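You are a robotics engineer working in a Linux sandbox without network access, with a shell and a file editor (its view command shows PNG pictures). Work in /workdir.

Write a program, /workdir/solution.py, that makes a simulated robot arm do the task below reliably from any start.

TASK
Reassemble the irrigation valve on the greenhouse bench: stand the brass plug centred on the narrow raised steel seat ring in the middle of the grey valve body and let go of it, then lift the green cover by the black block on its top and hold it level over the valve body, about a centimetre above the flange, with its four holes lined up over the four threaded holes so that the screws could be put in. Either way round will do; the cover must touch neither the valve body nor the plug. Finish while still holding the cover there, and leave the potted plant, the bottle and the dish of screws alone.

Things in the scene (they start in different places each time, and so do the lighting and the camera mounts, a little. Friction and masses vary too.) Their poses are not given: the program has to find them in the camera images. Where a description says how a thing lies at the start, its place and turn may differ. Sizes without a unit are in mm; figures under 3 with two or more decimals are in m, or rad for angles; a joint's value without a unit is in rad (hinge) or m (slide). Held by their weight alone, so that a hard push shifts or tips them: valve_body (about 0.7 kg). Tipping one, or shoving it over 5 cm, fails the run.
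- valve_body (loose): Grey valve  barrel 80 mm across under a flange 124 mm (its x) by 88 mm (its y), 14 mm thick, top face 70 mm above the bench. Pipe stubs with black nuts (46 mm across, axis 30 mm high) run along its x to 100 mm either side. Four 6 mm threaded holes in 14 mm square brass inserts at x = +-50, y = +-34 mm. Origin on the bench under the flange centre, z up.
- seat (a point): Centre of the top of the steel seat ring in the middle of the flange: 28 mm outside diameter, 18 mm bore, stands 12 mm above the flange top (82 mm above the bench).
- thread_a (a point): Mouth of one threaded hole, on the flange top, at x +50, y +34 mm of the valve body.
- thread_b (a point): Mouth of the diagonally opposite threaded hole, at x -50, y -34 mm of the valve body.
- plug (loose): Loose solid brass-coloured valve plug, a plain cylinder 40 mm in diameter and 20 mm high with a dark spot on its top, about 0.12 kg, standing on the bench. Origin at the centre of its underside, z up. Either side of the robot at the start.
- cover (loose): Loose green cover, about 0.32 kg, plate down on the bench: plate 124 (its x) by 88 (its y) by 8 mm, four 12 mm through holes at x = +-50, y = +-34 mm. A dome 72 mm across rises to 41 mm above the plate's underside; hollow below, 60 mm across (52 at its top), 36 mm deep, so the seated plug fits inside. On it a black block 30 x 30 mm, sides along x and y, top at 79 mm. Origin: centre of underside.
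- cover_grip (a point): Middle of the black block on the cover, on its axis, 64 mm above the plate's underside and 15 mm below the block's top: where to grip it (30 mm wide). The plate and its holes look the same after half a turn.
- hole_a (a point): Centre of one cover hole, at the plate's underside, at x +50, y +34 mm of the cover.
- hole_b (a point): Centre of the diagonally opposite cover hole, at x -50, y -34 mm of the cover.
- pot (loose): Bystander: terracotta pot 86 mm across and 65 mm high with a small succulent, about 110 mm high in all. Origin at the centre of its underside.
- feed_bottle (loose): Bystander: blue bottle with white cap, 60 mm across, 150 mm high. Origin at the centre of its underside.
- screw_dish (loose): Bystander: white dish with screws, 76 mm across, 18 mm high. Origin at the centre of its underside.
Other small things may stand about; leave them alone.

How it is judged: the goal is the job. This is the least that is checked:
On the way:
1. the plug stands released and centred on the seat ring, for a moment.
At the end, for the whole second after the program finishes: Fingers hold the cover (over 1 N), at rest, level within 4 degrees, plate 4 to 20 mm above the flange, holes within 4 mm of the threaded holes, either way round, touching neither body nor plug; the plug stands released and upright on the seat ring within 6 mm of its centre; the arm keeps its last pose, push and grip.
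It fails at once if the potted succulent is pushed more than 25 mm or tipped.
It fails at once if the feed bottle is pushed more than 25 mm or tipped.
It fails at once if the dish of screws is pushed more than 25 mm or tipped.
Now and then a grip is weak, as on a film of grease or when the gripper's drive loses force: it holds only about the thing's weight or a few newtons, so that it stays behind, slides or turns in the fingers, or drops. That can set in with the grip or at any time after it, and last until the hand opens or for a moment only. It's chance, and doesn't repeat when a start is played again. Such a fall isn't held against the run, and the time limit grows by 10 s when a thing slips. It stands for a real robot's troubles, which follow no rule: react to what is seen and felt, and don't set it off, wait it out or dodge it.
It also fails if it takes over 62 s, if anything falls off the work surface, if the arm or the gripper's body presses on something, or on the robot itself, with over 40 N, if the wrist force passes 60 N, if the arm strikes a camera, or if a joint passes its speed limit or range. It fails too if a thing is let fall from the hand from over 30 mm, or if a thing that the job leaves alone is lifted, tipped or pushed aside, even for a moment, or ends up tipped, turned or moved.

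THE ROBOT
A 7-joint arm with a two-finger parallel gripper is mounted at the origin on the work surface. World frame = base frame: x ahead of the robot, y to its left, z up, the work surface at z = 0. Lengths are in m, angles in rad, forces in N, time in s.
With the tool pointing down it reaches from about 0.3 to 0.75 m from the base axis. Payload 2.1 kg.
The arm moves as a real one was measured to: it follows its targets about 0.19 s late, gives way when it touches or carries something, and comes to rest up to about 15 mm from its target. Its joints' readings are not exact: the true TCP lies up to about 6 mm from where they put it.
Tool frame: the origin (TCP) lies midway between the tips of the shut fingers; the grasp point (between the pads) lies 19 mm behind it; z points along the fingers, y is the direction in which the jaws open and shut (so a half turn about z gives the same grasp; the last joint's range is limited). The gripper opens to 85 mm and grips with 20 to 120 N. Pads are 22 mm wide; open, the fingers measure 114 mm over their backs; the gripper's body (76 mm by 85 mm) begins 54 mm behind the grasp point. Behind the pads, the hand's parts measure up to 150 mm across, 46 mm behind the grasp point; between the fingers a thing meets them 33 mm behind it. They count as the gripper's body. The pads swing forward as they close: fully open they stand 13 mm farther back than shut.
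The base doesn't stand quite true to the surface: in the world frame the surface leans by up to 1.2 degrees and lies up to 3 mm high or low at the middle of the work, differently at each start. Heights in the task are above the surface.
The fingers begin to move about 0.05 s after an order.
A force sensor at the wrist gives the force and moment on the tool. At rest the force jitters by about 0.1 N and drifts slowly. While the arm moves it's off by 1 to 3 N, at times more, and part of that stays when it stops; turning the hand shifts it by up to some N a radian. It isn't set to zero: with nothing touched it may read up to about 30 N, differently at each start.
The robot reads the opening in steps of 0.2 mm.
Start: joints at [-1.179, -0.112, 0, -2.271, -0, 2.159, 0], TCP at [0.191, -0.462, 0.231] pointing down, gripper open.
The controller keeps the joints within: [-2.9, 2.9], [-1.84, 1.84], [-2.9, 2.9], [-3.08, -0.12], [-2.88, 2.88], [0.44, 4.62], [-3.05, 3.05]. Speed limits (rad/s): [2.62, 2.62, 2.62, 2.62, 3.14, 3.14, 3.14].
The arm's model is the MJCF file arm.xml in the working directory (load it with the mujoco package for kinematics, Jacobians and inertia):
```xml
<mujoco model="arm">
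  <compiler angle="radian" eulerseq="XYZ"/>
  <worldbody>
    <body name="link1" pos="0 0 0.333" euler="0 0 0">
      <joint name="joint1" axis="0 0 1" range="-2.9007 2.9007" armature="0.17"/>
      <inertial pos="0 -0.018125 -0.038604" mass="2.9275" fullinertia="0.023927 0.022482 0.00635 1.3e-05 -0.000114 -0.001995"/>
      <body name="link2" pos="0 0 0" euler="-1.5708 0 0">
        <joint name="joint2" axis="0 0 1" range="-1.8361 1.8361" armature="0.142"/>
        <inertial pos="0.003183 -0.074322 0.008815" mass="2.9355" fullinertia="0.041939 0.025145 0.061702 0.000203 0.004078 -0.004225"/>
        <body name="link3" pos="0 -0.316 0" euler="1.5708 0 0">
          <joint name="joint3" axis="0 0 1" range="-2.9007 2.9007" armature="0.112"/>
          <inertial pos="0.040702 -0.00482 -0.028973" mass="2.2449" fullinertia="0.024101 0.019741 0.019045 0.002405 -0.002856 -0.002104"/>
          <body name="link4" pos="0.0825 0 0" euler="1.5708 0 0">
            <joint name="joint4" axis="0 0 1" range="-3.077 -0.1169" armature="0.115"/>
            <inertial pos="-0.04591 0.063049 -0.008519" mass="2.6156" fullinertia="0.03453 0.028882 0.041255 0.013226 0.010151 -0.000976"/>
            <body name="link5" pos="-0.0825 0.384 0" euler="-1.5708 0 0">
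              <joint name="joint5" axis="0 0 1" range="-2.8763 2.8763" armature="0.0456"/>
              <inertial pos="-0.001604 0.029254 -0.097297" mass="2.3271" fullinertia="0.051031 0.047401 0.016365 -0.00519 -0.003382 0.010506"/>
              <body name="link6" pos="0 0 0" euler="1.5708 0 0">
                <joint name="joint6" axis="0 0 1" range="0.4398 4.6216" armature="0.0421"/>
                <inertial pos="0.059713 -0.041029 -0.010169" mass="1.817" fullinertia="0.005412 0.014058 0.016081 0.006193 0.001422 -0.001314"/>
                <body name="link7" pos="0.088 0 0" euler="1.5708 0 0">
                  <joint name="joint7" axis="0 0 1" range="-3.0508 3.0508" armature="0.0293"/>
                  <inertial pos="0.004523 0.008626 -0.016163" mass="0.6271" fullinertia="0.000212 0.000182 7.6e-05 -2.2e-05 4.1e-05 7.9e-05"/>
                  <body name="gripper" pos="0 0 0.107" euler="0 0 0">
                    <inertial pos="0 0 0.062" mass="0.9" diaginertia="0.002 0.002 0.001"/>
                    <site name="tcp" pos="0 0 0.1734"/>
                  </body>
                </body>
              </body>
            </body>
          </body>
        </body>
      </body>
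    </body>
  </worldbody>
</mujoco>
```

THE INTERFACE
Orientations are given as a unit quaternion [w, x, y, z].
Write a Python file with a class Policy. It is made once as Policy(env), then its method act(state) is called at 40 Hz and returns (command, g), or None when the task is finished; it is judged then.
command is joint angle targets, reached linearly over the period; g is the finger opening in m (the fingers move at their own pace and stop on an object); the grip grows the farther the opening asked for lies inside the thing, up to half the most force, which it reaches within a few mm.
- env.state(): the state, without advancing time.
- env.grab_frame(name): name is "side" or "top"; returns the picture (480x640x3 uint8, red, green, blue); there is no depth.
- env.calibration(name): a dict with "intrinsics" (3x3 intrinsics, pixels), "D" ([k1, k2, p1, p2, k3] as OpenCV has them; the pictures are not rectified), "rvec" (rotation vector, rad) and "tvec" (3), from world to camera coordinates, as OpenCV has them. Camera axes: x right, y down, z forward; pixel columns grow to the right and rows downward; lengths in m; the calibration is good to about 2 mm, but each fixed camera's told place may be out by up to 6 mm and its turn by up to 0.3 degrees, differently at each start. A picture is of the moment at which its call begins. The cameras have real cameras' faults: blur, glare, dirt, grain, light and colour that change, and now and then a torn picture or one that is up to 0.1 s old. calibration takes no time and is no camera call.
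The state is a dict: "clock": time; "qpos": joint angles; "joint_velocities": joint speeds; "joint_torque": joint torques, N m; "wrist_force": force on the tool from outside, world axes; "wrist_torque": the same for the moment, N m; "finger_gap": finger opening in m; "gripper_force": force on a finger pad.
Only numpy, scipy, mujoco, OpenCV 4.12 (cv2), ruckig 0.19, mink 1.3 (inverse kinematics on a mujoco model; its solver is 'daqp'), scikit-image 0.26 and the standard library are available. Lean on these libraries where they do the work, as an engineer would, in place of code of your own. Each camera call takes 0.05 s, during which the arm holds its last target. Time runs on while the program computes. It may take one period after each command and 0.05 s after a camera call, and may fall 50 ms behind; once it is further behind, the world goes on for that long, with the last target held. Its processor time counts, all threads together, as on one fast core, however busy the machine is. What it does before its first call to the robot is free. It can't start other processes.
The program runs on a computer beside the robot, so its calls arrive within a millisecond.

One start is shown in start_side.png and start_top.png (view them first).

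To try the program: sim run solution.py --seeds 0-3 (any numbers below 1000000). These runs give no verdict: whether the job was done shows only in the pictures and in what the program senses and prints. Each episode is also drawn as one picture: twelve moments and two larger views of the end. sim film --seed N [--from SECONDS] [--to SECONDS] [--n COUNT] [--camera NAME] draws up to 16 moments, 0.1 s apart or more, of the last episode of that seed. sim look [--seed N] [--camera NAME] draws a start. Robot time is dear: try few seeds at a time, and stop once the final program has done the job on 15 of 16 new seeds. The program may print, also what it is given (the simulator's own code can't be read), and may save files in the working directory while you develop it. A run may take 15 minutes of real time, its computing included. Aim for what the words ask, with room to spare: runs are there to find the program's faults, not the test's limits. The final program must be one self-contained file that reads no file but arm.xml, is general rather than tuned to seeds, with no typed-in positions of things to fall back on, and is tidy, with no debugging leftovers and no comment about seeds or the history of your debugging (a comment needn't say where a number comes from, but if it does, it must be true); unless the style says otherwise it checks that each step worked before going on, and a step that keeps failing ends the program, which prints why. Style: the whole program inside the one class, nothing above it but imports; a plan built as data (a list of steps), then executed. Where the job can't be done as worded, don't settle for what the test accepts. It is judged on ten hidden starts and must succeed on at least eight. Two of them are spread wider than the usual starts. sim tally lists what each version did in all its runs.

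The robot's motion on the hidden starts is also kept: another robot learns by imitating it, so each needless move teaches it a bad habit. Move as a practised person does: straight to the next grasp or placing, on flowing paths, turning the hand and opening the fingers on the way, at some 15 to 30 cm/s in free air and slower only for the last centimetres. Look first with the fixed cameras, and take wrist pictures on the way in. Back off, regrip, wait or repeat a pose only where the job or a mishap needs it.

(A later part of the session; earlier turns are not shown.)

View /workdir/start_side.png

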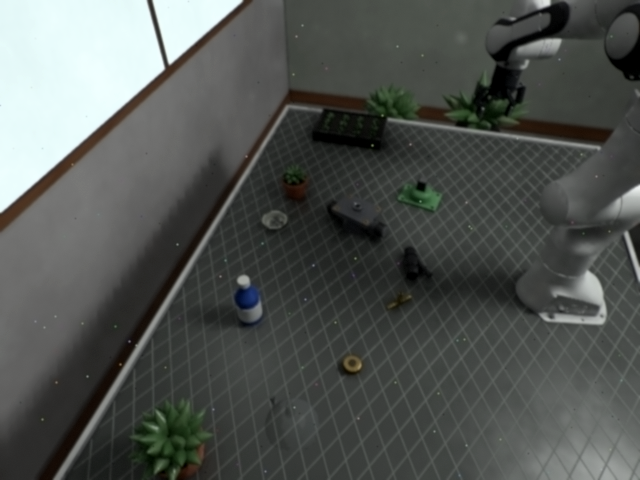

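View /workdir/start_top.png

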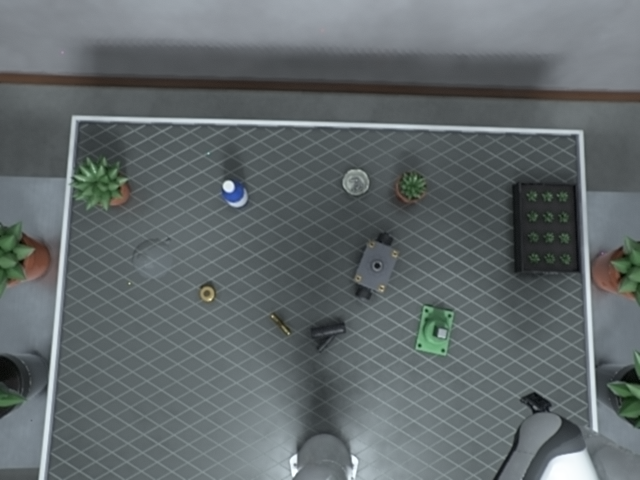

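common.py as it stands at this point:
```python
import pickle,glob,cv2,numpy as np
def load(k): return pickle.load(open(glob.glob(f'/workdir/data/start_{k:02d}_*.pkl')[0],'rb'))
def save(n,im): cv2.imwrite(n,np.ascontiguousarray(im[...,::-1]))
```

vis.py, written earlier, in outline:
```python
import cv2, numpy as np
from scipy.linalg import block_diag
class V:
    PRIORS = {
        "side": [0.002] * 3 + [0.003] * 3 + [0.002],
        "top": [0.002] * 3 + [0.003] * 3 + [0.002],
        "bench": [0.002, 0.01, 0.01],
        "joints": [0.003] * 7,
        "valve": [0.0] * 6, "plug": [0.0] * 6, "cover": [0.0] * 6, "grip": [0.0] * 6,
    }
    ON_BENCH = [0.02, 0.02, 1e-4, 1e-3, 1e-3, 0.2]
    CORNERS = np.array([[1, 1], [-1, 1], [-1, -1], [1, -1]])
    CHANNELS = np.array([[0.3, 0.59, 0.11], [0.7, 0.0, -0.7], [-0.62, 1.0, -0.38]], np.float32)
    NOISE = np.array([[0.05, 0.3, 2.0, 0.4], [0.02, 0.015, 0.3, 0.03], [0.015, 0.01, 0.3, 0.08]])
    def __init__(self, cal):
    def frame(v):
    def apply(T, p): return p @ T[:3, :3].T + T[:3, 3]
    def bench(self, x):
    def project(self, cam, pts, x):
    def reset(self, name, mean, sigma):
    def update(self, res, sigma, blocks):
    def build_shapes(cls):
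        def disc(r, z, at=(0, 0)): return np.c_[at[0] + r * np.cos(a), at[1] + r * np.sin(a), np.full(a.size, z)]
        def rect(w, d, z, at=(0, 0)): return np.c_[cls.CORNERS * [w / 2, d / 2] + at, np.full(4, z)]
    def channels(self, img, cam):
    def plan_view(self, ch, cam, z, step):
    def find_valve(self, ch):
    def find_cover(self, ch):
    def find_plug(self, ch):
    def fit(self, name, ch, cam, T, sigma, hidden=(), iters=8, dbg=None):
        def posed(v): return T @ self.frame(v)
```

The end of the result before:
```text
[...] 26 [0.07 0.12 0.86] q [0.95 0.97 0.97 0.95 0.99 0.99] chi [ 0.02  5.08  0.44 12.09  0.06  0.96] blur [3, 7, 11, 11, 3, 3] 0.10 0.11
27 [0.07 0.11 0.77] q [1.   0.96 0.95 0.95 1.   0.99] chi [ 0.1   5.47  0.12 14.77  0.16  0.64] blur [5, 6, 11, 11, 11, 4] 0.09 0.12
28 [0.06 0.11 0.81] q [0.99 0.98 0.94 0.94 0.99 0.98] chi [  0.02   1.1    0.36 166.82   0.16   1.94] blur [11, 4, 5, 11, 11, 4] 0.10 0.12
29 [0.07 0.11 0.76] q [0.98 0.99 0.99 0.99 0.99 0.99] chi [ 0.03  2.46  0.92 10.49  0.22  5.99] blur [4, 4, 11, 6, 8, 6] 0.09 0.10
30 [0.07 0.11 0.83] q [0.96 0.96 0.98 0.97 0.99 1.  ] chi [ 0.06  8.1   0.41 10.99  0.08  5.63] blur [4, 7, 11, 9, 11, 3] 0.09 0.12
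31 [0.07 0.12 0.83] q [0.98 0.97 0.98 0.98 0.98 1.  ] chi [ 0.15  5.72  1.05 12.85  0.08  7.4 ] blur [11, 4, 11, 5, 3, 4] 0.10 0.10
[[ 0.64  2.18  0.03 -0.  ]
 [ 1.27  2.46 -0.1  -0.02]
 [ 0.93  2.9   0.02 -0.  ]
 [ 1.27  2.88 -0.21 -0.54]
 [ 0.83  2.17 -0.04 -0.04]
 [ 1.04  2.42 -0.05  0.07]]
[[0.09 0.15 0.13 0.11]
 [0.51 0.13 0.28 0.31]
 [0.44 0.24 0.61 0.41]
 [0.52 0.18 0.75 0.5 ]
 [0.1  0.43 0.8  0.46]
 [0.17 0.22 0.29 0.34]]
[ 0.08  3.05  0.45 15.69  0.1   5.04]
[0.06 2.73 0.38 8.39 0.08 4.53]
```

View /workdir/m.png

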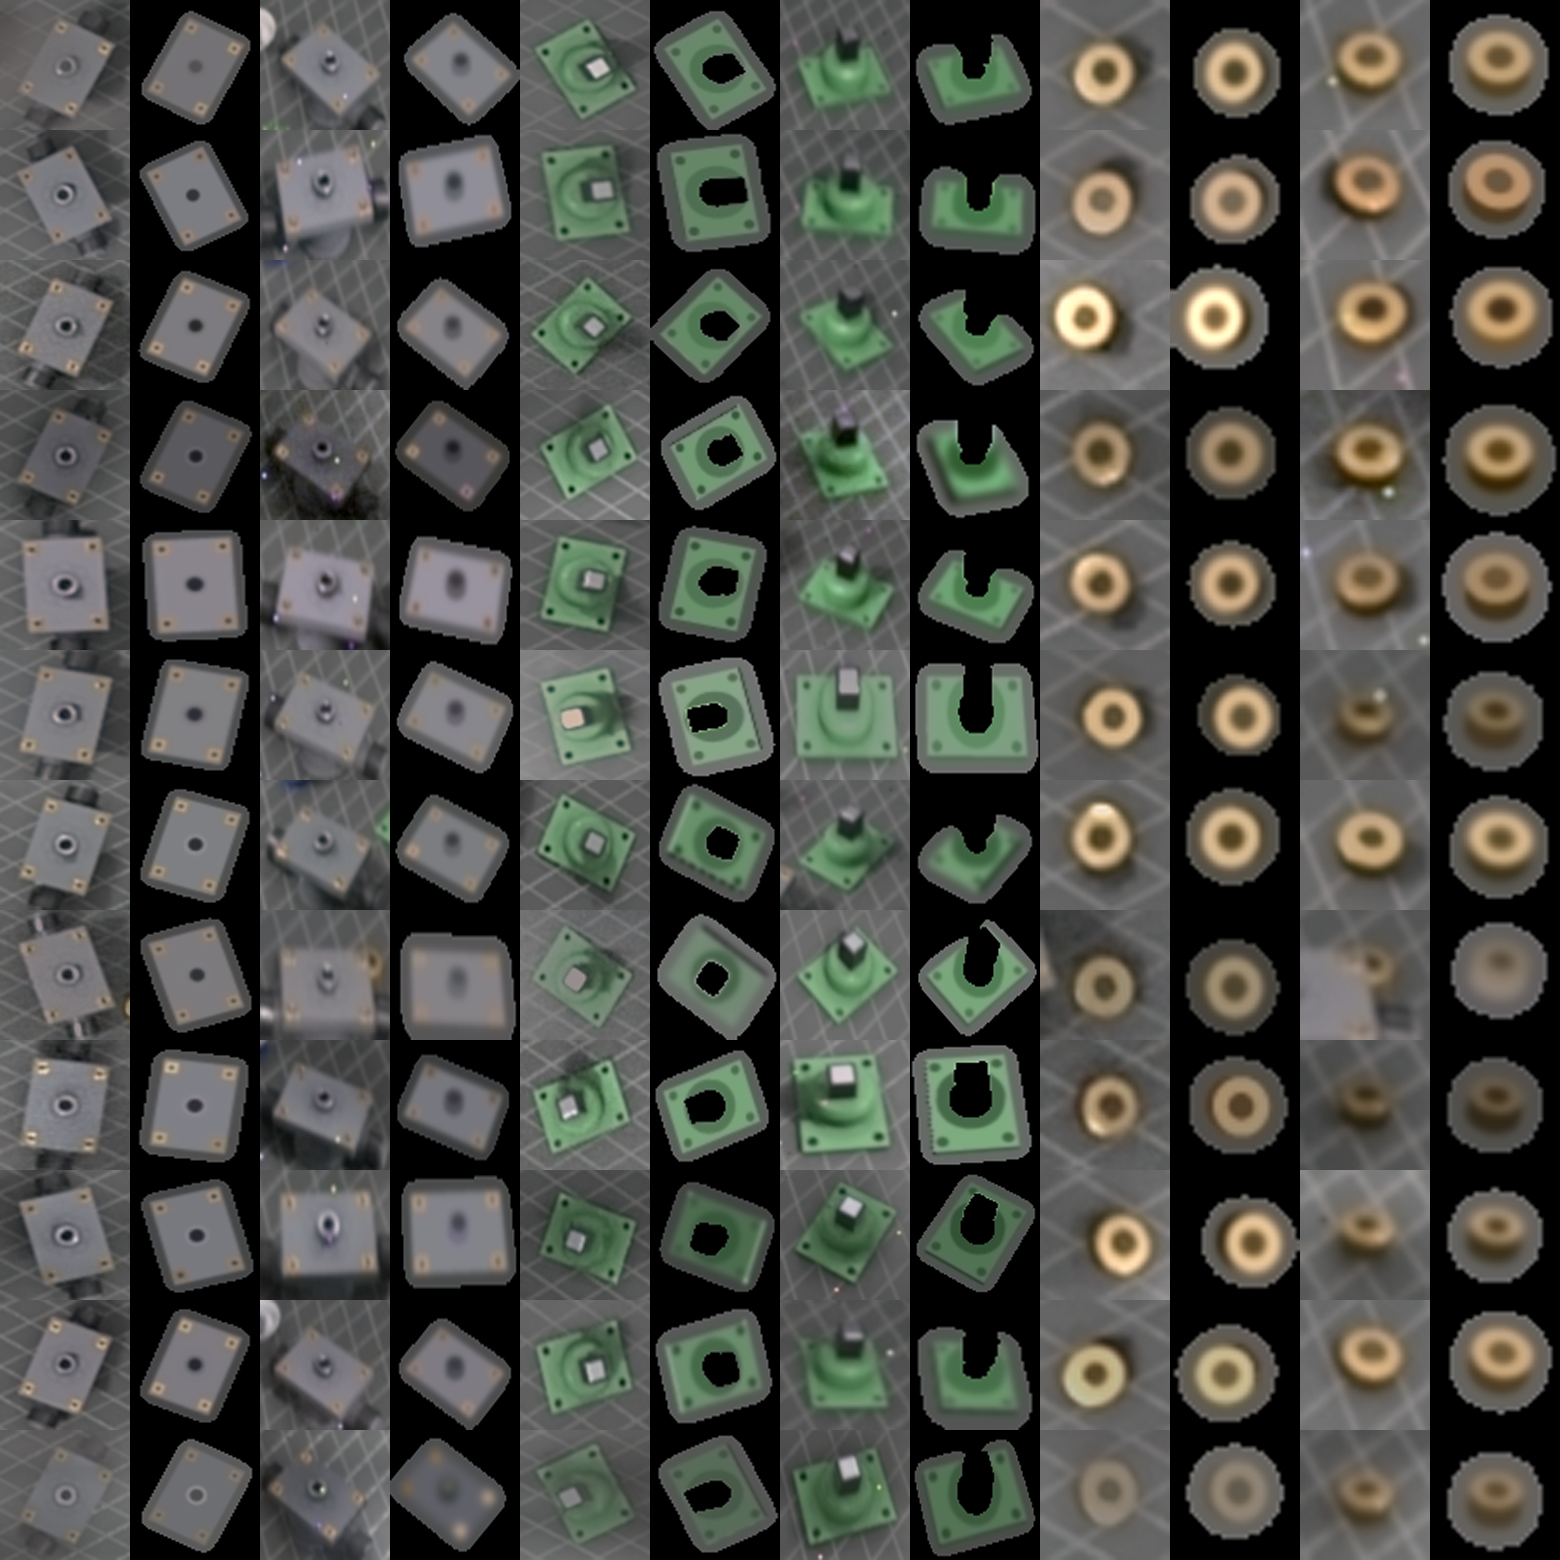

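```bash
cd /workdir; cat > t2.py <<'E'
from common import *; from vis import V
rows=[]
for k in [5,8,11,15,28,23,27,18,3,1,30,24]:
    d=load(k); v=V(d['cal']); ch=v.channels(np.median(d['fr']['top'][:3],0),'top'); f=v.find_cover(ch)
    u=v.project('side',np.array([[f[1],f[2],.02]]),v.x)[0].astype(int)
    rows.append(cv2.resize(np.mean(d['fr']['side'],0).astype('u1')[u[1]-32:u[1]+32,u[0]-38:u[0]+38],None,fx=5,fy=5,interpolation=cv2.INTER_CUBIC))
save('m.png',np.vstack([np.hstack(rows[i:i+4]) for i in (0,4,8)]))
E
python t2.py
```

View /workdir/m.png

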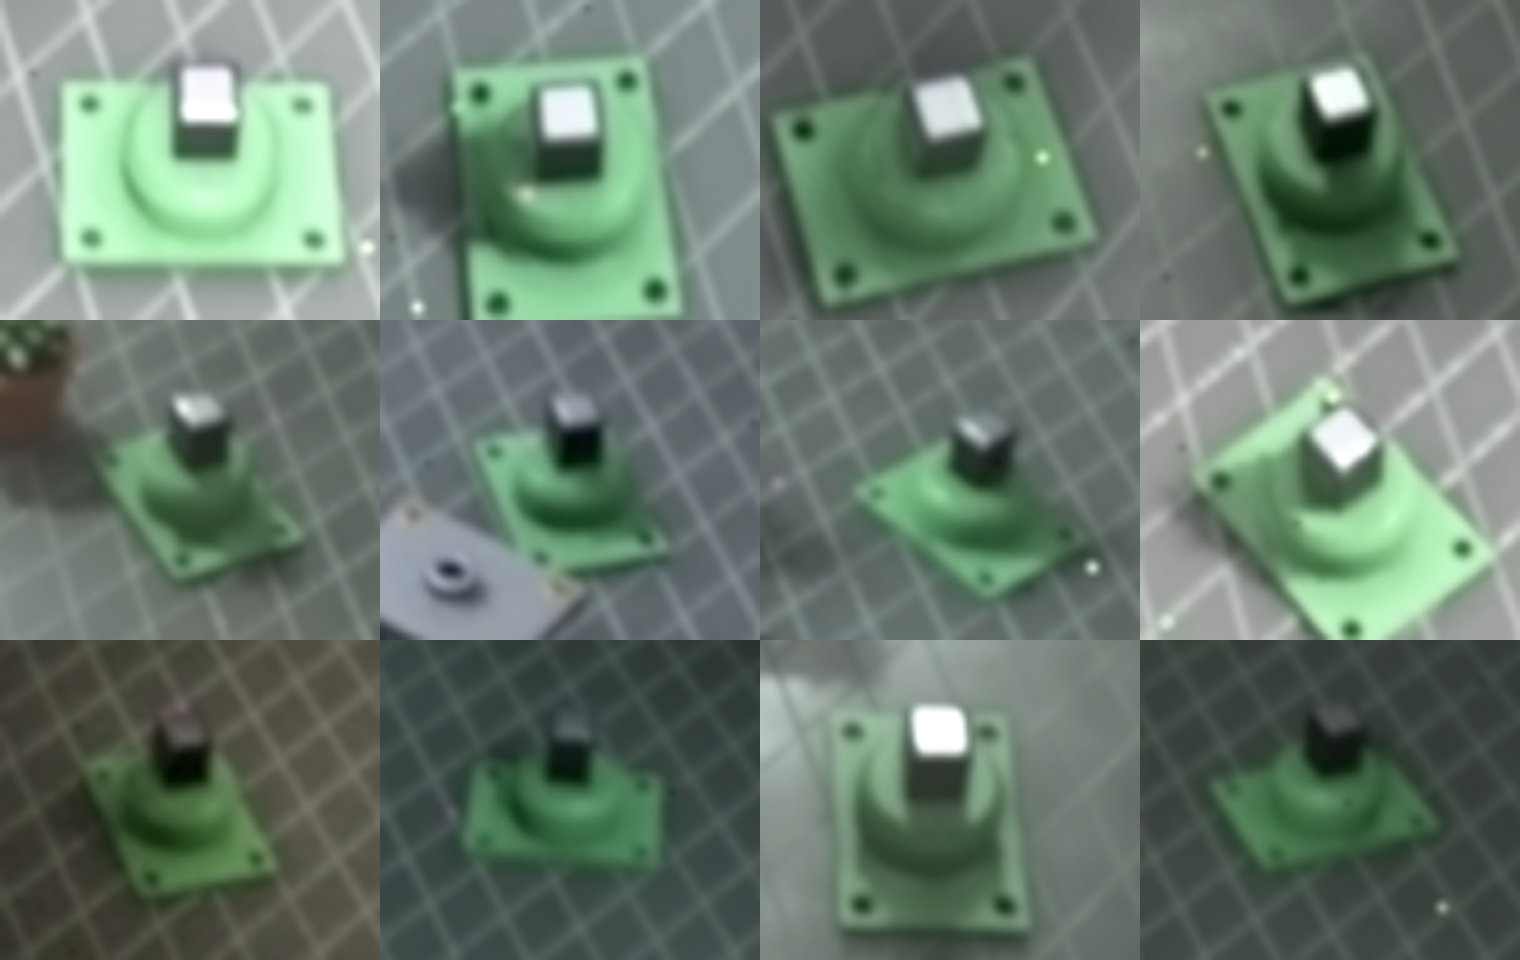

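```bash
cd /workdir; cat > exp_tail.py <<'E'
import mujoco, mink, pickle, glob, os, time
class Policy(V):
    def __init__(s, env):
        s.env=env; s.m=mujoco.MjModel.from_xml_path('arm.xml'); s.d=mujoco.MjData(s.m)
        s.cfg=mink.Configuration(s.m); s.task=mink.FrameTask('tcp','site',1.0,1.0,lm_damping=1e-6); s.post=mink.PostureTask(s.m,[0,0,.02,0,0,0,0])
        V.__init__(s,{n:env.calibration(n) for n in('side','top')}); s.CS=1e-3
        s.st=env.state(); s.q=s.st['qpos'].copy(); s.cfg.update(s.q); s.post.set_target(np.zeros(7)); s.g=.085
        s.log=[]; s.pics=[]; s.I=np.zeros(7); s.gen=s.run()
    def fk(s,q):
        s.d.qpos[:]=q; mujoco.mj_kinematics(s.m,s.d); T=np.eye(4); T[:3,:3]=s.d.site_xmat[0].reshape(3,3); T[:3,3]=s.d.site_xpos[0]; return T
    def ik(s,p):
        T=s.frame([*p[:3],0,0,p[3]])@np.diag([1,-1,-1,1.]); s.task.set_target(mink.SE3.from_matrix(T))
        for i in range(2): s.cfg.integrate_inplace(mink.solve_ik(s.cfg,[s.task,s.post],1,'daqp',damping=1e-8),1)
        s.q=s.cfg.q.copy()
    def snap(s,tag):
        s.pics.append((tag,s.env.state(),{c:[s.env.grab_frame(c) for i in range(3)] for c in('top','side')}))
    def go(s,p,T=None):
        p=np.array(p,float); a=s.p.copy(); T=T or max(.8,np.linalg.norm((p-a)[:3])/.16,abs(p-a)[3]/.9)
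        for t in np.linspace(0,1,int(T*40))[1:]:
            s.p=a+(p-a)*(10*t**3-15*t**4+6*t**5); s.ik(s.p); yield
    def wait(s,T,k=0):
        for i in range(int(T*40)):
            s.I+=k*.025*(s.q-s.st['qpos']); yield
    def run(s):
        s.snap('start'); ch={c:s.channels(np.median(f,0),c) for c,f in s.pics[0][2].items()}
        for n in('valve','cover','plug'):
            f=getattr(s,'find_'+n)(ch['top']); s.reset(n,[f[1],f[2],0,0,0,f[3]],s.ON_BENCH)
            po=lambda x,n=n: s.bench(x)@s.frame(x[s.at[n]])
            for c in('top','side'):
                T,q=s.fit(n,ch[c],c,po(s.x),[.01,.01,1e-4,1e-3,1e-3,.1]); s.observe(n,c,T,po,['bench',n])
        W={n:np.r_[(s.bench(s.x)@s.frame(s.x[s.at[n]]))[:3,3],s.x[s.at[n]][5]] for n in('valve','cover','plug')}; print(W)
        T=s.fk(s.q); s.p=np.r_[T[:3,3],np.arctan2(T[1,0],T[0,0])]; print(s.p)
        y=-np.pi/2; up=lambda n,z,yaw: np.r_[W[n][:3]+[0,0,z],yaw]
        yield from s.go(up('plug',.2,y)); yield from s.wait(.6)
        yield from s.go(up('plug',.04,y)); yield from s.wait(.6); yield from s.wait(1,2)
        yield from s.go(up('plug',.004,y)); yield from s.wait(.4); yield from s.wait(.6,2)
        s.g=.03; yield from s.wait(1); s.snap('plug_grip')
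        yield from s.go(up('plug',.12,y)); yield from s.wait(.6)
        yield from s.go(up('valve',.105,y)); yield from s.wait(.6); yield from s.wait(1,2); s.snap('plug_hover')
        f0=s.st['wrist_force'][2]
        for i in range(120):
            s.p[2]-=.015*.025; s.ik(s.p); yield
            if s.st['wrist_force'][2]-f0>4: break
        yield from s.wait(.5); s.snap('plug_down'); s.g=.07; yield from s.wait(.8); s.snap('plug_open')
        yield from s.go(up('valve',.16,y)); s.snap('plug_left')
        cy=W['cover'][3]; k=np.round((y-cy)/(np.pi/2)); cy+=k*np.pi/2
        vy=W['valve'][3]+k*np.pi/2; vy+=np.round((cy-vy)/np.pi)*np.pi
        yield from s.go(up('cover',.16,cy)); yield from s.go(up('cover',.09,cy)); yield from s.wait(.4); yield from s.wait(.6,2)
        yield from s.go(up('cover',.05,cy)); yield from s.wait(.4); yield from s.wait(.6,2); s.snap('cover_at')
        s.g=.02; yield from s.wait(1); s.snap('cover_grip')
        yield from s.go(up('cover',.18,cy)); yield from s.wait(.6);s.snap('cover_up')
        yield from s.go(up('valve',.175,vy)); yield from s.wait(.6); yield from s.wait(1,2); s.snap('cover_hover')
        yield from s.go(up('valve',.131,vy)); yield from s.wait(.4); yield from s.wait(1,2); s.snap('cover_end')
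    def act(s,st):
        s.st=st
        if next(s.gen,'x')=='x':
            k=len(glob.glob('/workdir/data/exp_*')); pickle.dump((s.cal,s.log,s.pics),open(f'/workdir/data/exp_{k}.pkl','wb')); return None
        s.log.append((st,s.q.copy(),s.q+s.I,s.g)); return s.q+s.I,s.g
E
cat vis.py exp_tail.py > exp.py; sim run exp.py --seeds 1; sim run exp.py --seeds 5
```

```text
seed 1: ran (38.98 s, 0.15 s of it while the program computed)
  peaks (forces smoothed over 0.04 s; joint_speed as a share of its limit): {'wrist_N': 9.01, 'joint_speed': 0.39}
  printed:
    {'valve': array([ 0.55576991,  0.15910831, -0.00067365,  0.44651224]), 'cover': array([ 4.94211160e-01, -3.00495242e-01,  3.59162885e-04,  1.19881680e-01]), 'plug': array([0.3701925 , 0.28772584, 0.00195504, 0.        ])}
    [ 0.19103561 -0.46236405  0.23171086 -1.17899285]
seed 1 drawn, picture: /workdir/pics/film_33_1.png
1 run
seed 5: ran (33.92 s, 0.22 s of it while the program computed)
  peaks (forces smoothed over 0.04 s; joint_speed as a share of its limit): {'wrist_N': 9.09, 'joint_speed': 0.35}
  printed:
    {'valve': array([ 0.51666157,  0.10913063,  0.0014199 , -0.21556409]), 'cover': array([0.42405954, 0.32136494, 0.00411749, 0.24386216]), 'plug': array([ 0.3633804 , -0.25883931, -0.00377588,  0.        ])}
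    [ 0.19105972 -0.46234908  0.2317086  -1.17892492]
seed 5 drawn, picture: /workdir/pics/film_34_5.png
1 run
```

View /workdir/pics/film_33_1.png

```bash
cd /workdir; cat >> common.py <<'E'
def plot(series,path,W=1500,H=200):
    ims=[]
    for name,t,Y in series:
        Y=np.array(Y).reshape(len(t),-1); im=np.full((H,W,3),255,'u1'); lo,hi=Y.min(),Y.max()+1e-9
        X=lambda t_:(60+(t_-t[0])/(t[-1]-t[0])*(W-70)); f=lambda y:H-12-(y-lo)/(hi-lo)*(H-24)
        for s in range(int(t[0])+1,int(t[-1])+1):
            cv2.line(im,(int(X(s)),0),(int(X(s)),H),(225,)*3); cv2.putText(im,str(s),(int(X(s)),H-2),0,.35,(0,0,0))
        if lo<0<hi: cv2.line(im,(0,int(f(0))),(W,int(f(0))),(150,)*3)
        for i,c in zip(range(Y.shape[1]),[(255,0,0),(0,160,0),(0,0,255),(200,0,200),(0,180,180),(200,150,0),(0,0,0)]):
            cv2.polylines(im,[np.c_[X(np.array(t)),f(Y[:,i])].astype('i4')],False,c,1,cv2.LINE_AA)
        cv2.putText(im,'%.4g %s'%(hi,name),(0,12),0,.45,(0,0,0));cv2.putText(im,'%.4g'%lo,(0,H-10),0,.45,(0,0,0)); im[-1]=0; ims.append(im)
    save(path,np.vstack(ims))
import mujoco
M=mujoco.MjModel.from_xml_path('/workdir/arm.xml');D=mujoco.MjData(M)
def fk(q):
    D.qpos[:]=q;mujoco.mj_kinematics(M,D);return D.site_xpos[0].copy()
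E
cat > t3.py <<'E'
from common import *; from vis import V
rows=[]
for k in (0,1):
    cal,log,pics=pickle.load(open(f'data/exp_{k}.pkl','rb')); v=V(cal)
    for c in('side','top'):
        r=[]
        for tag,st,fr in pics[1:]:
            u=v.project(c,fk(st['qpos'])[None]-[0,0,.02],v.x)[0].astype(int)
            if tag=='plug_left':continue
            r.append(cv2.resize(np.median(fr[c],0).astype('u1')[u[1]-45:u[1]+45,u[0]-45:u[0]+45],None,fx=4,fy=4,interpolation=cv2.INTER_CUBIC))
        rows+=[np.hstack([r[i] for i in (1,2,3,7,8)])]
save('m.png',np.vstack(rows))
cal,log,pics=pickle.load(open(f'data/exp_0.pkl','rb'))
t=[l[0]['clock'] for l in log]; q=np.array([l[0]['qpos'] for l in log]); r=np.array([l[1] for l in log]); c=np.array([l[2] for l in log])
cd=np.stack([np.interp(np.array(t)-.19,t,c[:,j]) for j in range(7)],1)
F=np.array([l[0]['wrist_force'] for l in log]);Tq=np.array([l[0]['wrist_torque'] for l in log])
plot([('pos',t,[fk(x) for x in q]),('q-cmd delayed',t,q-cd),('cart - cmd delayed',t,[fk(a)-fk(b) for a,b in zip(q,cd)]),('err ref',t,np.clip([fk(a)-fk(b) for a,b in zip(q,r)],-.01,.01)),('F',t,F-F[0]),('T',t,Tq-Tq[0]),('gap',t,[[l[0]['finger_gap'],l[0]['gripper_force']/1000] for l in log])],'m2.png')
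E
python t3.py
```

View /workdir/m.png

View /workdir/m2.png

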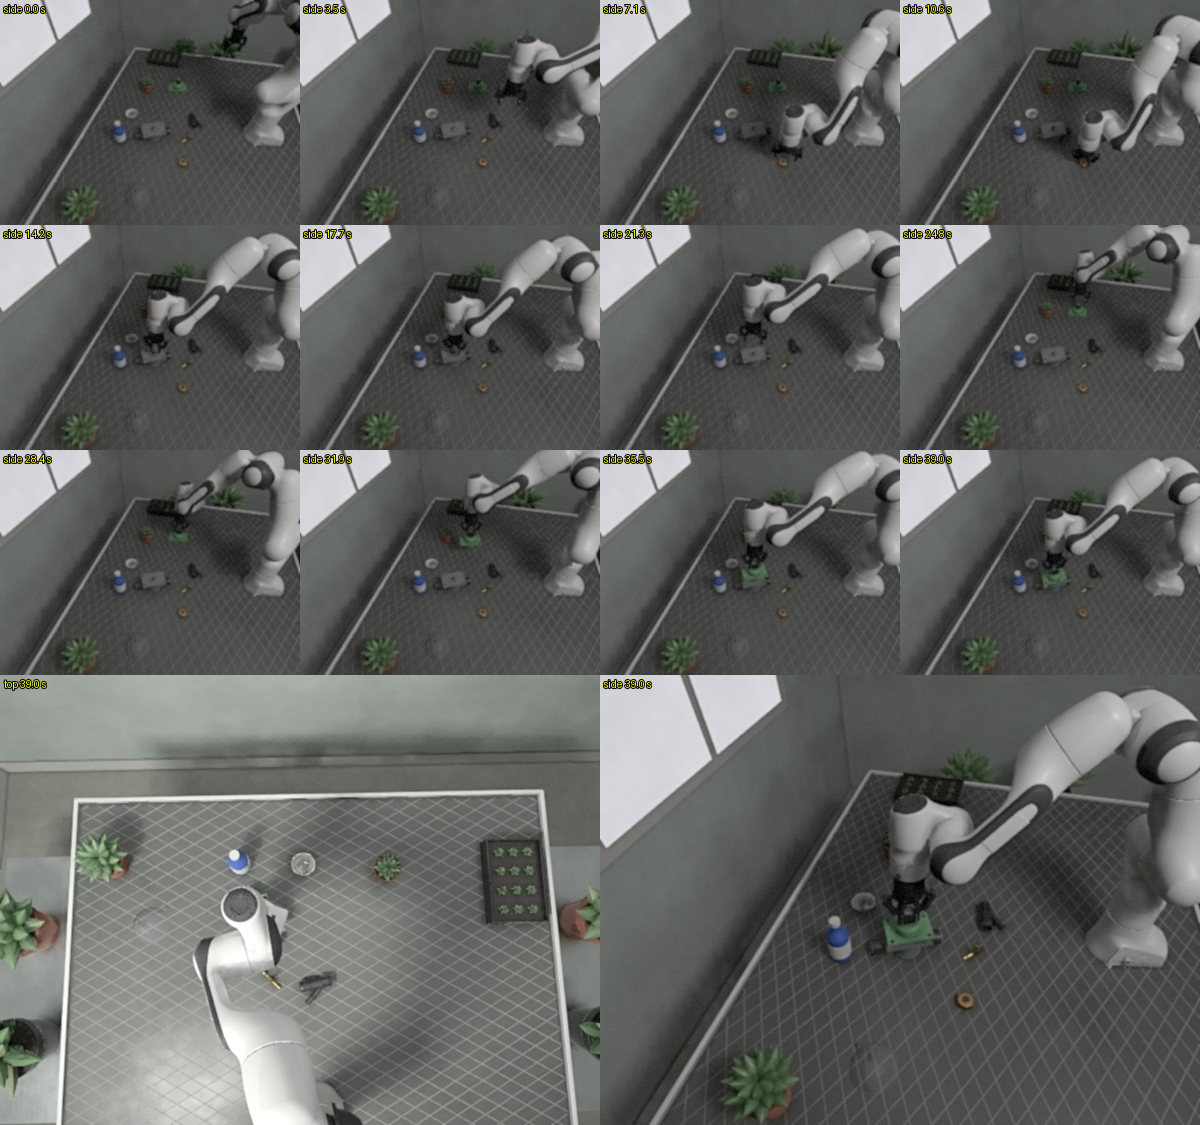

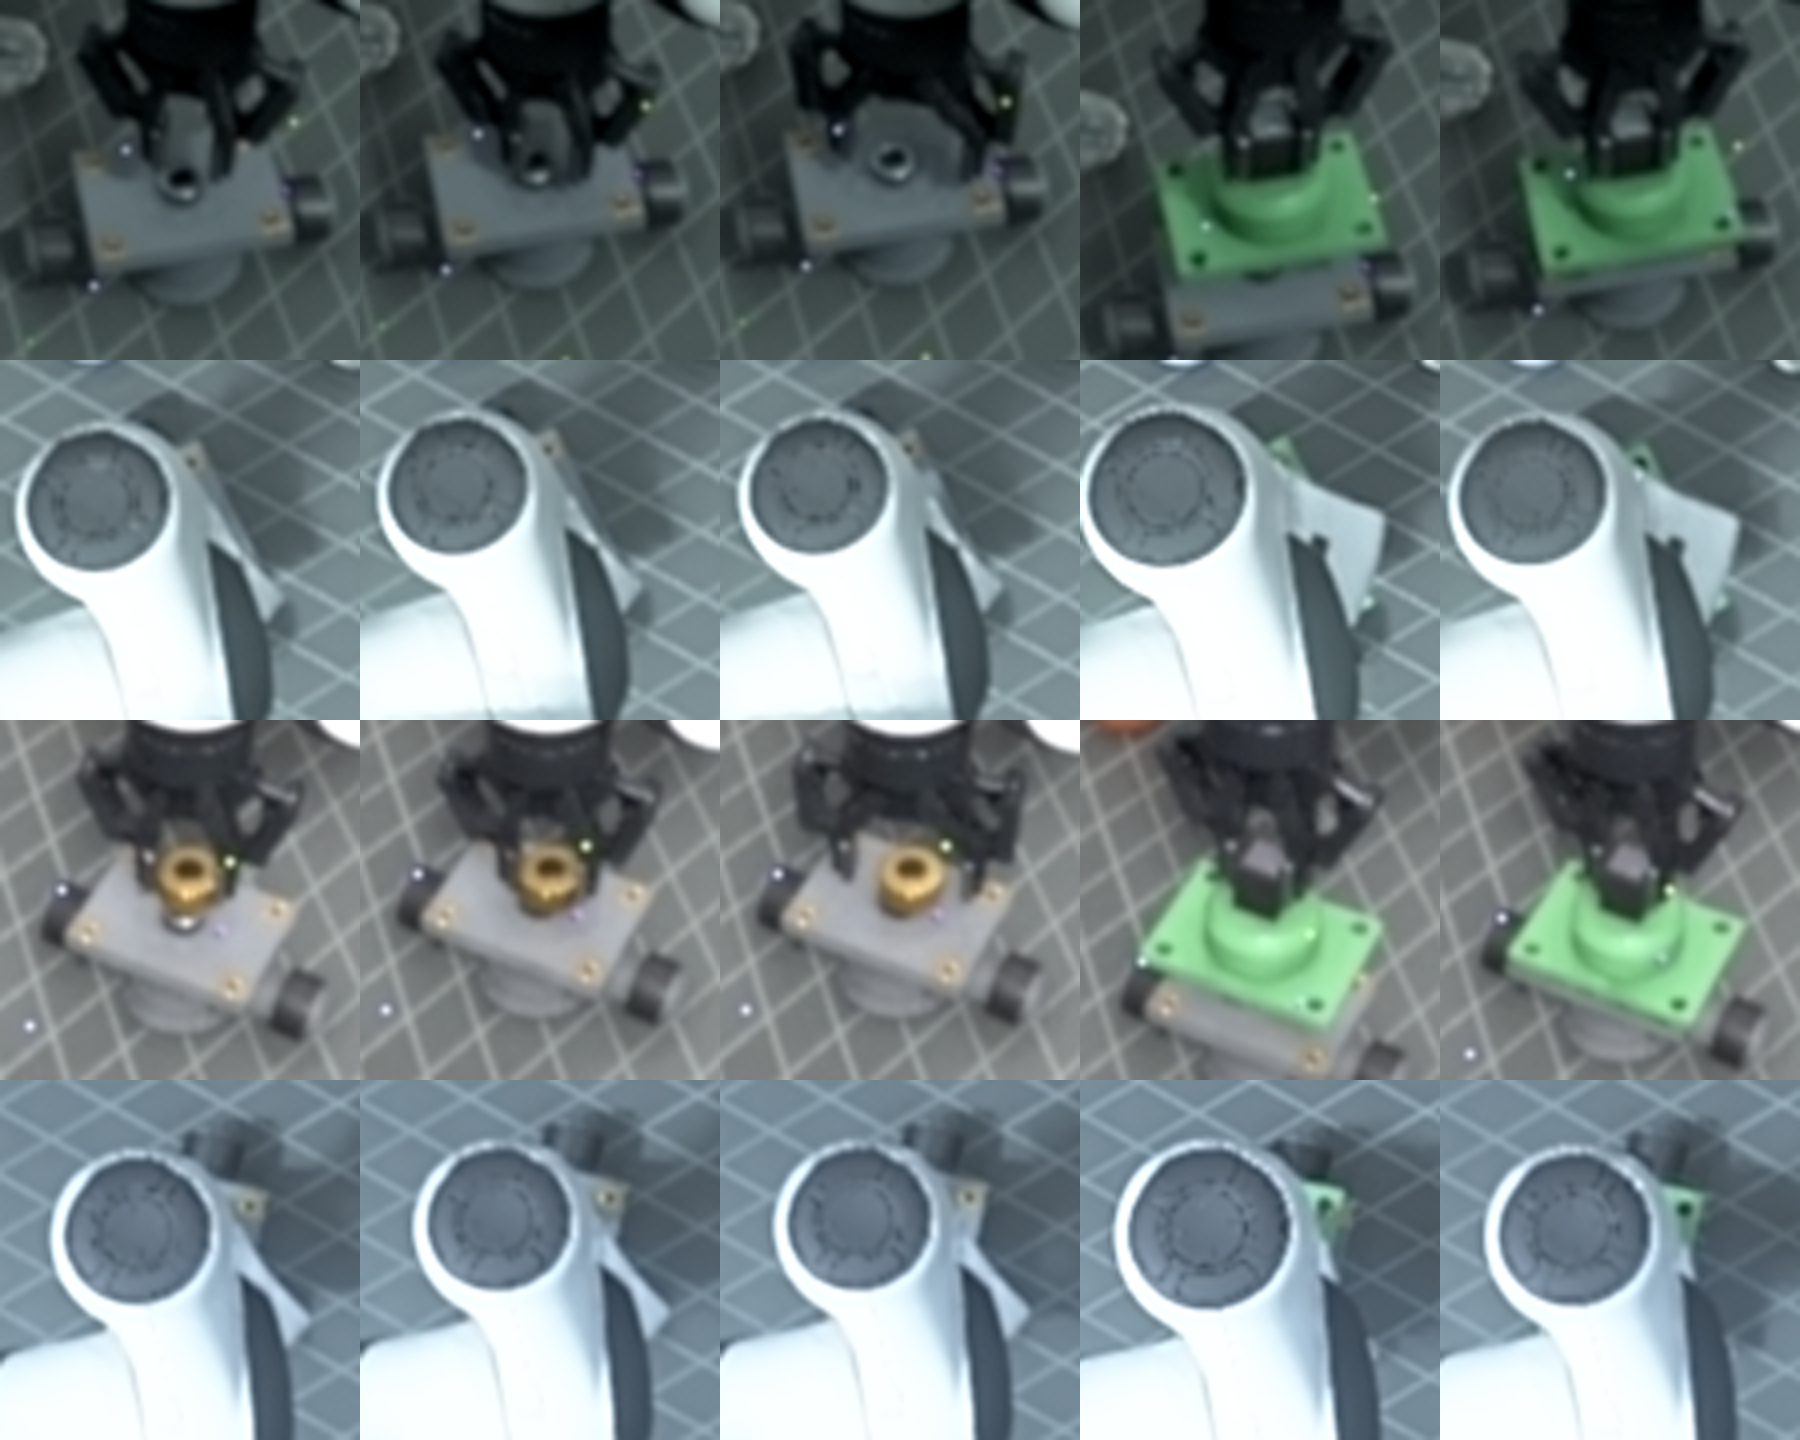

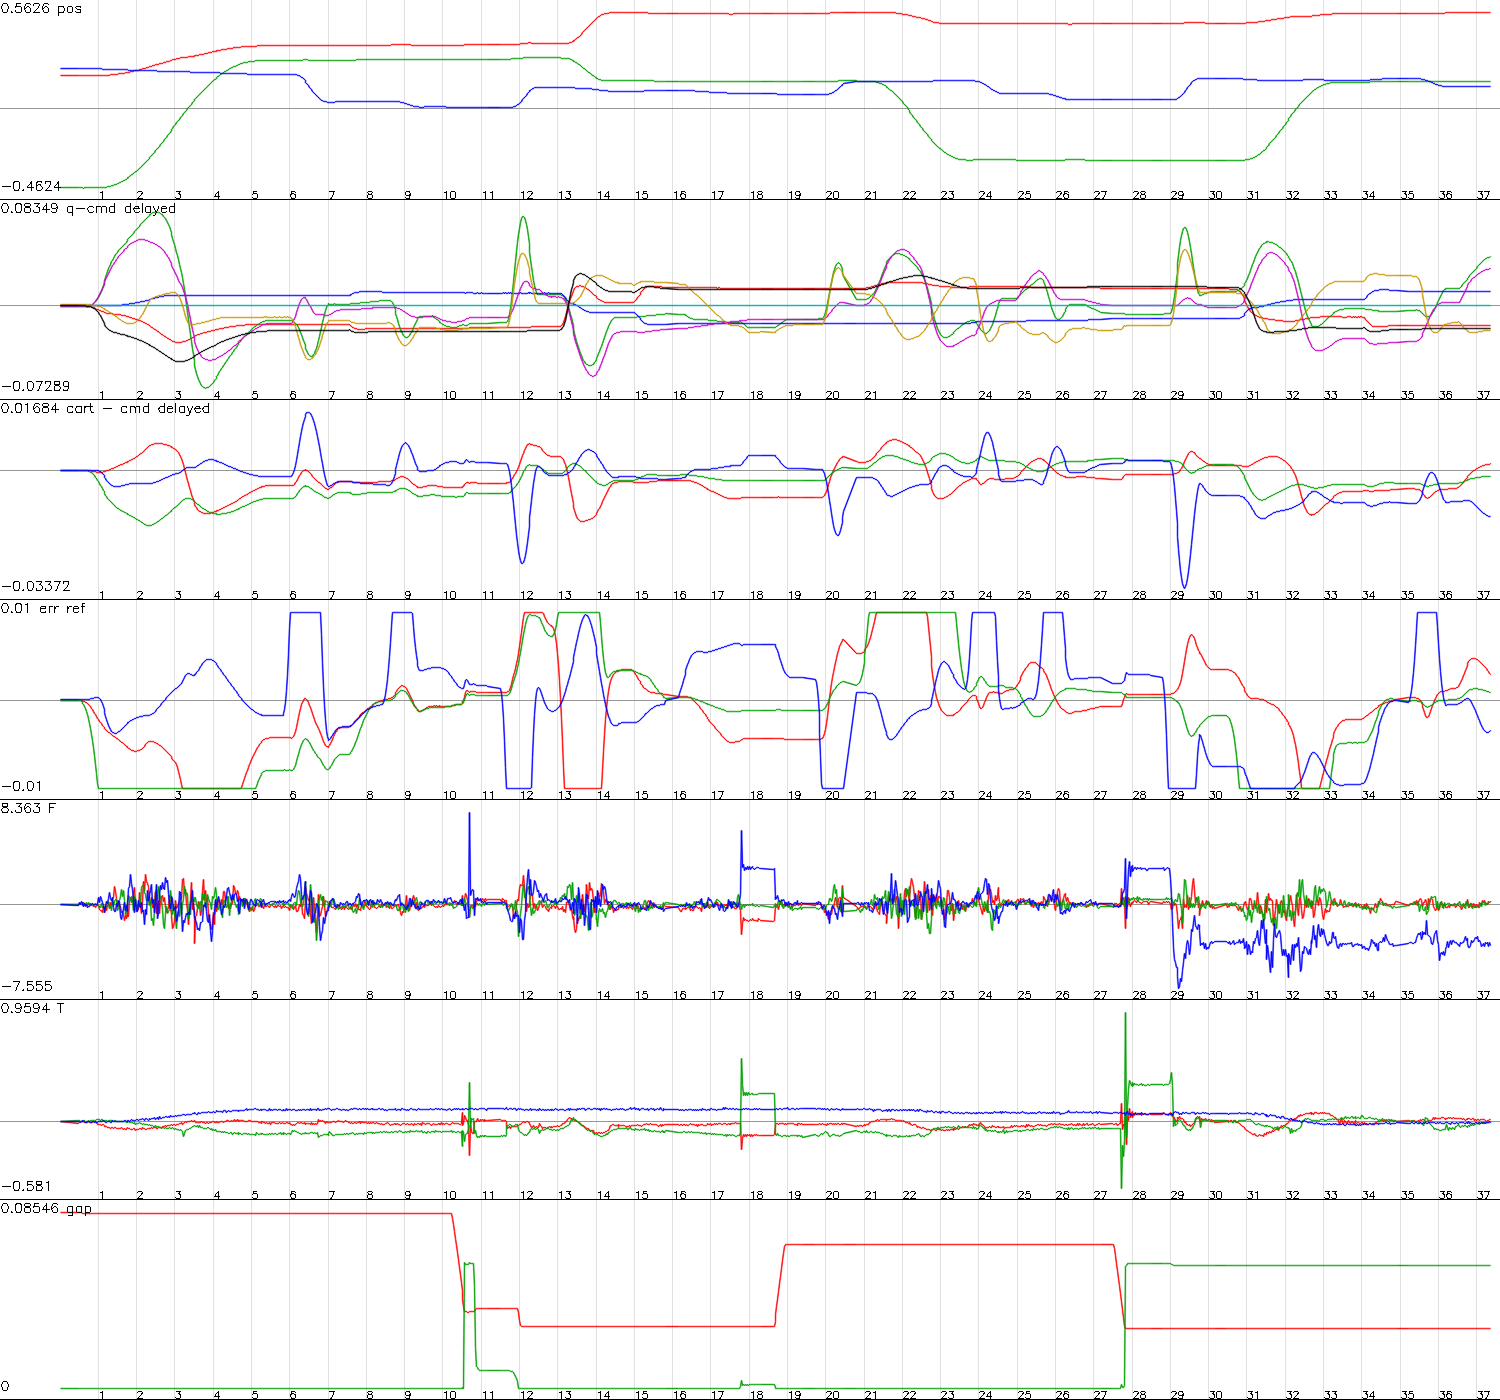

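```bash
cd /workdir; cat > t4.py <<'E'
from common import *
np.set_printoptions(precision=2,suppress=True,linewidth=200)
def data(k):
    cal,log,pics=pickle.load(open(f'data/exp_{k}.pkl','rb'))
    t=np.array([l[0]['clock'] for l in log]); g=lambda n:np.array([l[0][n] for l in log])
    return t,g('qpos'),g('joint_velocities'),g('joint_torque'),np.array([l[2] for l in log]),g('wrist_force')
for delay in (0.025,0.035,0.045,0.055,0.07,.09):
  A=[];B=[];X=[]
  for k in (0,1):
    t,q,v,tau,c,F=data(k)
    cd=np.stack([np.interp(t-delay,t,c[:,j]) for j in range(7)],1); acc=np.gradient(v,t,axis=0)
    for i in range(len(t)):
        if t[i]>(27 if k==0 else 8): break
        D.qpos[:]=q[i];D.qvel[:]=v[i];mujoco.mj_forward(M,D);J=np.zeros((6,7));mujoco.mj_jacSite(M,D,J[:3],J[3:],0)
        e=cd[i]-q[i]
        Mq=np.zeros(7); mujoco.mj_mulM(M,D,Mq,acc[i])
        A.append(np.c_[np.diag(e),-np.diag(v[i]),J[:3].T@J[:3]@e,J[3:].T@J[3:]@e,-J[:3].T@J[:3]@v[i],-J[3:].T@J[3:]@v[i]]);B.append(tau[i]-D.qfrc_bias);X.append(np.r_[v[i],Mq])
  A=np.array(A);B=np.array(B);X=np.array(X)
  p=np.linalg.lstsq(A.reshape(-1,18),B.ravel(),rcond=None)[0]; print(delay,p,(A@p-B).std(0),B.std(0))
t=np.arange(len(B))*.025
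plot([('tau j%d'%(j+1),t,np.c_[B[:,j],(A@p)[:,j],X[:,j]*3,X[:,7+j]]) for j in range(7)],'m2.png')
E
python t4.py
```

View /workdir/m2.png

```text
0.025 [ 36.51  29.65  52.56  16.29 -62.24  17.6    9.82   7.24   6.31   2.72   3.98  -5.39   2.74   1.82 182.17  11.28  25.32   2.33] [0.24 0.38 0.31 0.36 0.13 0.17 0.09] [0.78 1.33 0.83 1.   0.17 0.49 0.38]
0.035 [ 36.2   31.9   53.92  16.74 -38.9   18.75  10.93   6.84   6.73   2.46   4.15  -5.28   2.85   1.92 193.83  10.31  25.69   2.04] [0.23 0.34 0.31 0.34 0.12 0.18 0.08] [0.78 1.33 0.83 1.   0.17 0.49 0.38]
0.045 [ 35.7   34.4   55.37  17.15 -13.21  19.98  12.1    6.41   7.18   2.04   4.3   -5.17   2.95   2.01 206.11   9.26  25.97   1.75] [0.23 0.3  0.31 0.32 0.11 0.19 0.08] [0.78 1.33 0.83 1.   0.17 0.49 0.38]
0.055 [ 34.99  37.07  56.84  17.49  12.93  21.2   13.25   5.95   7.63   1.52   4.42  -5.09   3.02   2.08 218.39   8.19  26.     1.49] [0.24 0.26 0.31 0.3  0.11 0.2  0.07] [0.78 1.33 0.83 1.   0.17 0.49 0.38]
0.07 [ 33.64  41.37  59.04  17.84  52.72  22.99  14.92   5.24   8.3    0.5    4.54  -4.97   3.07   2.12 236.51   6.59  25.57   1.14] [0.26 0.2  0.31 0.28 0.11 0.22 0.06] [0.78 1.33 0.83 1.   0.17 0.49 0.38]
0.09 [ 31.6   47.25  61.63  18.03 103.87  25.03  16.81   4.32   9.03  -1.29   4.56  -4.84   2.98   2.05 258.3    4.73  23.87   0.81] [0.29 0.15 0.33 0.28 0.1  0.24 0.05] [0.78 1.33 0.83 1.   0.17 0.49 0.38]
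```

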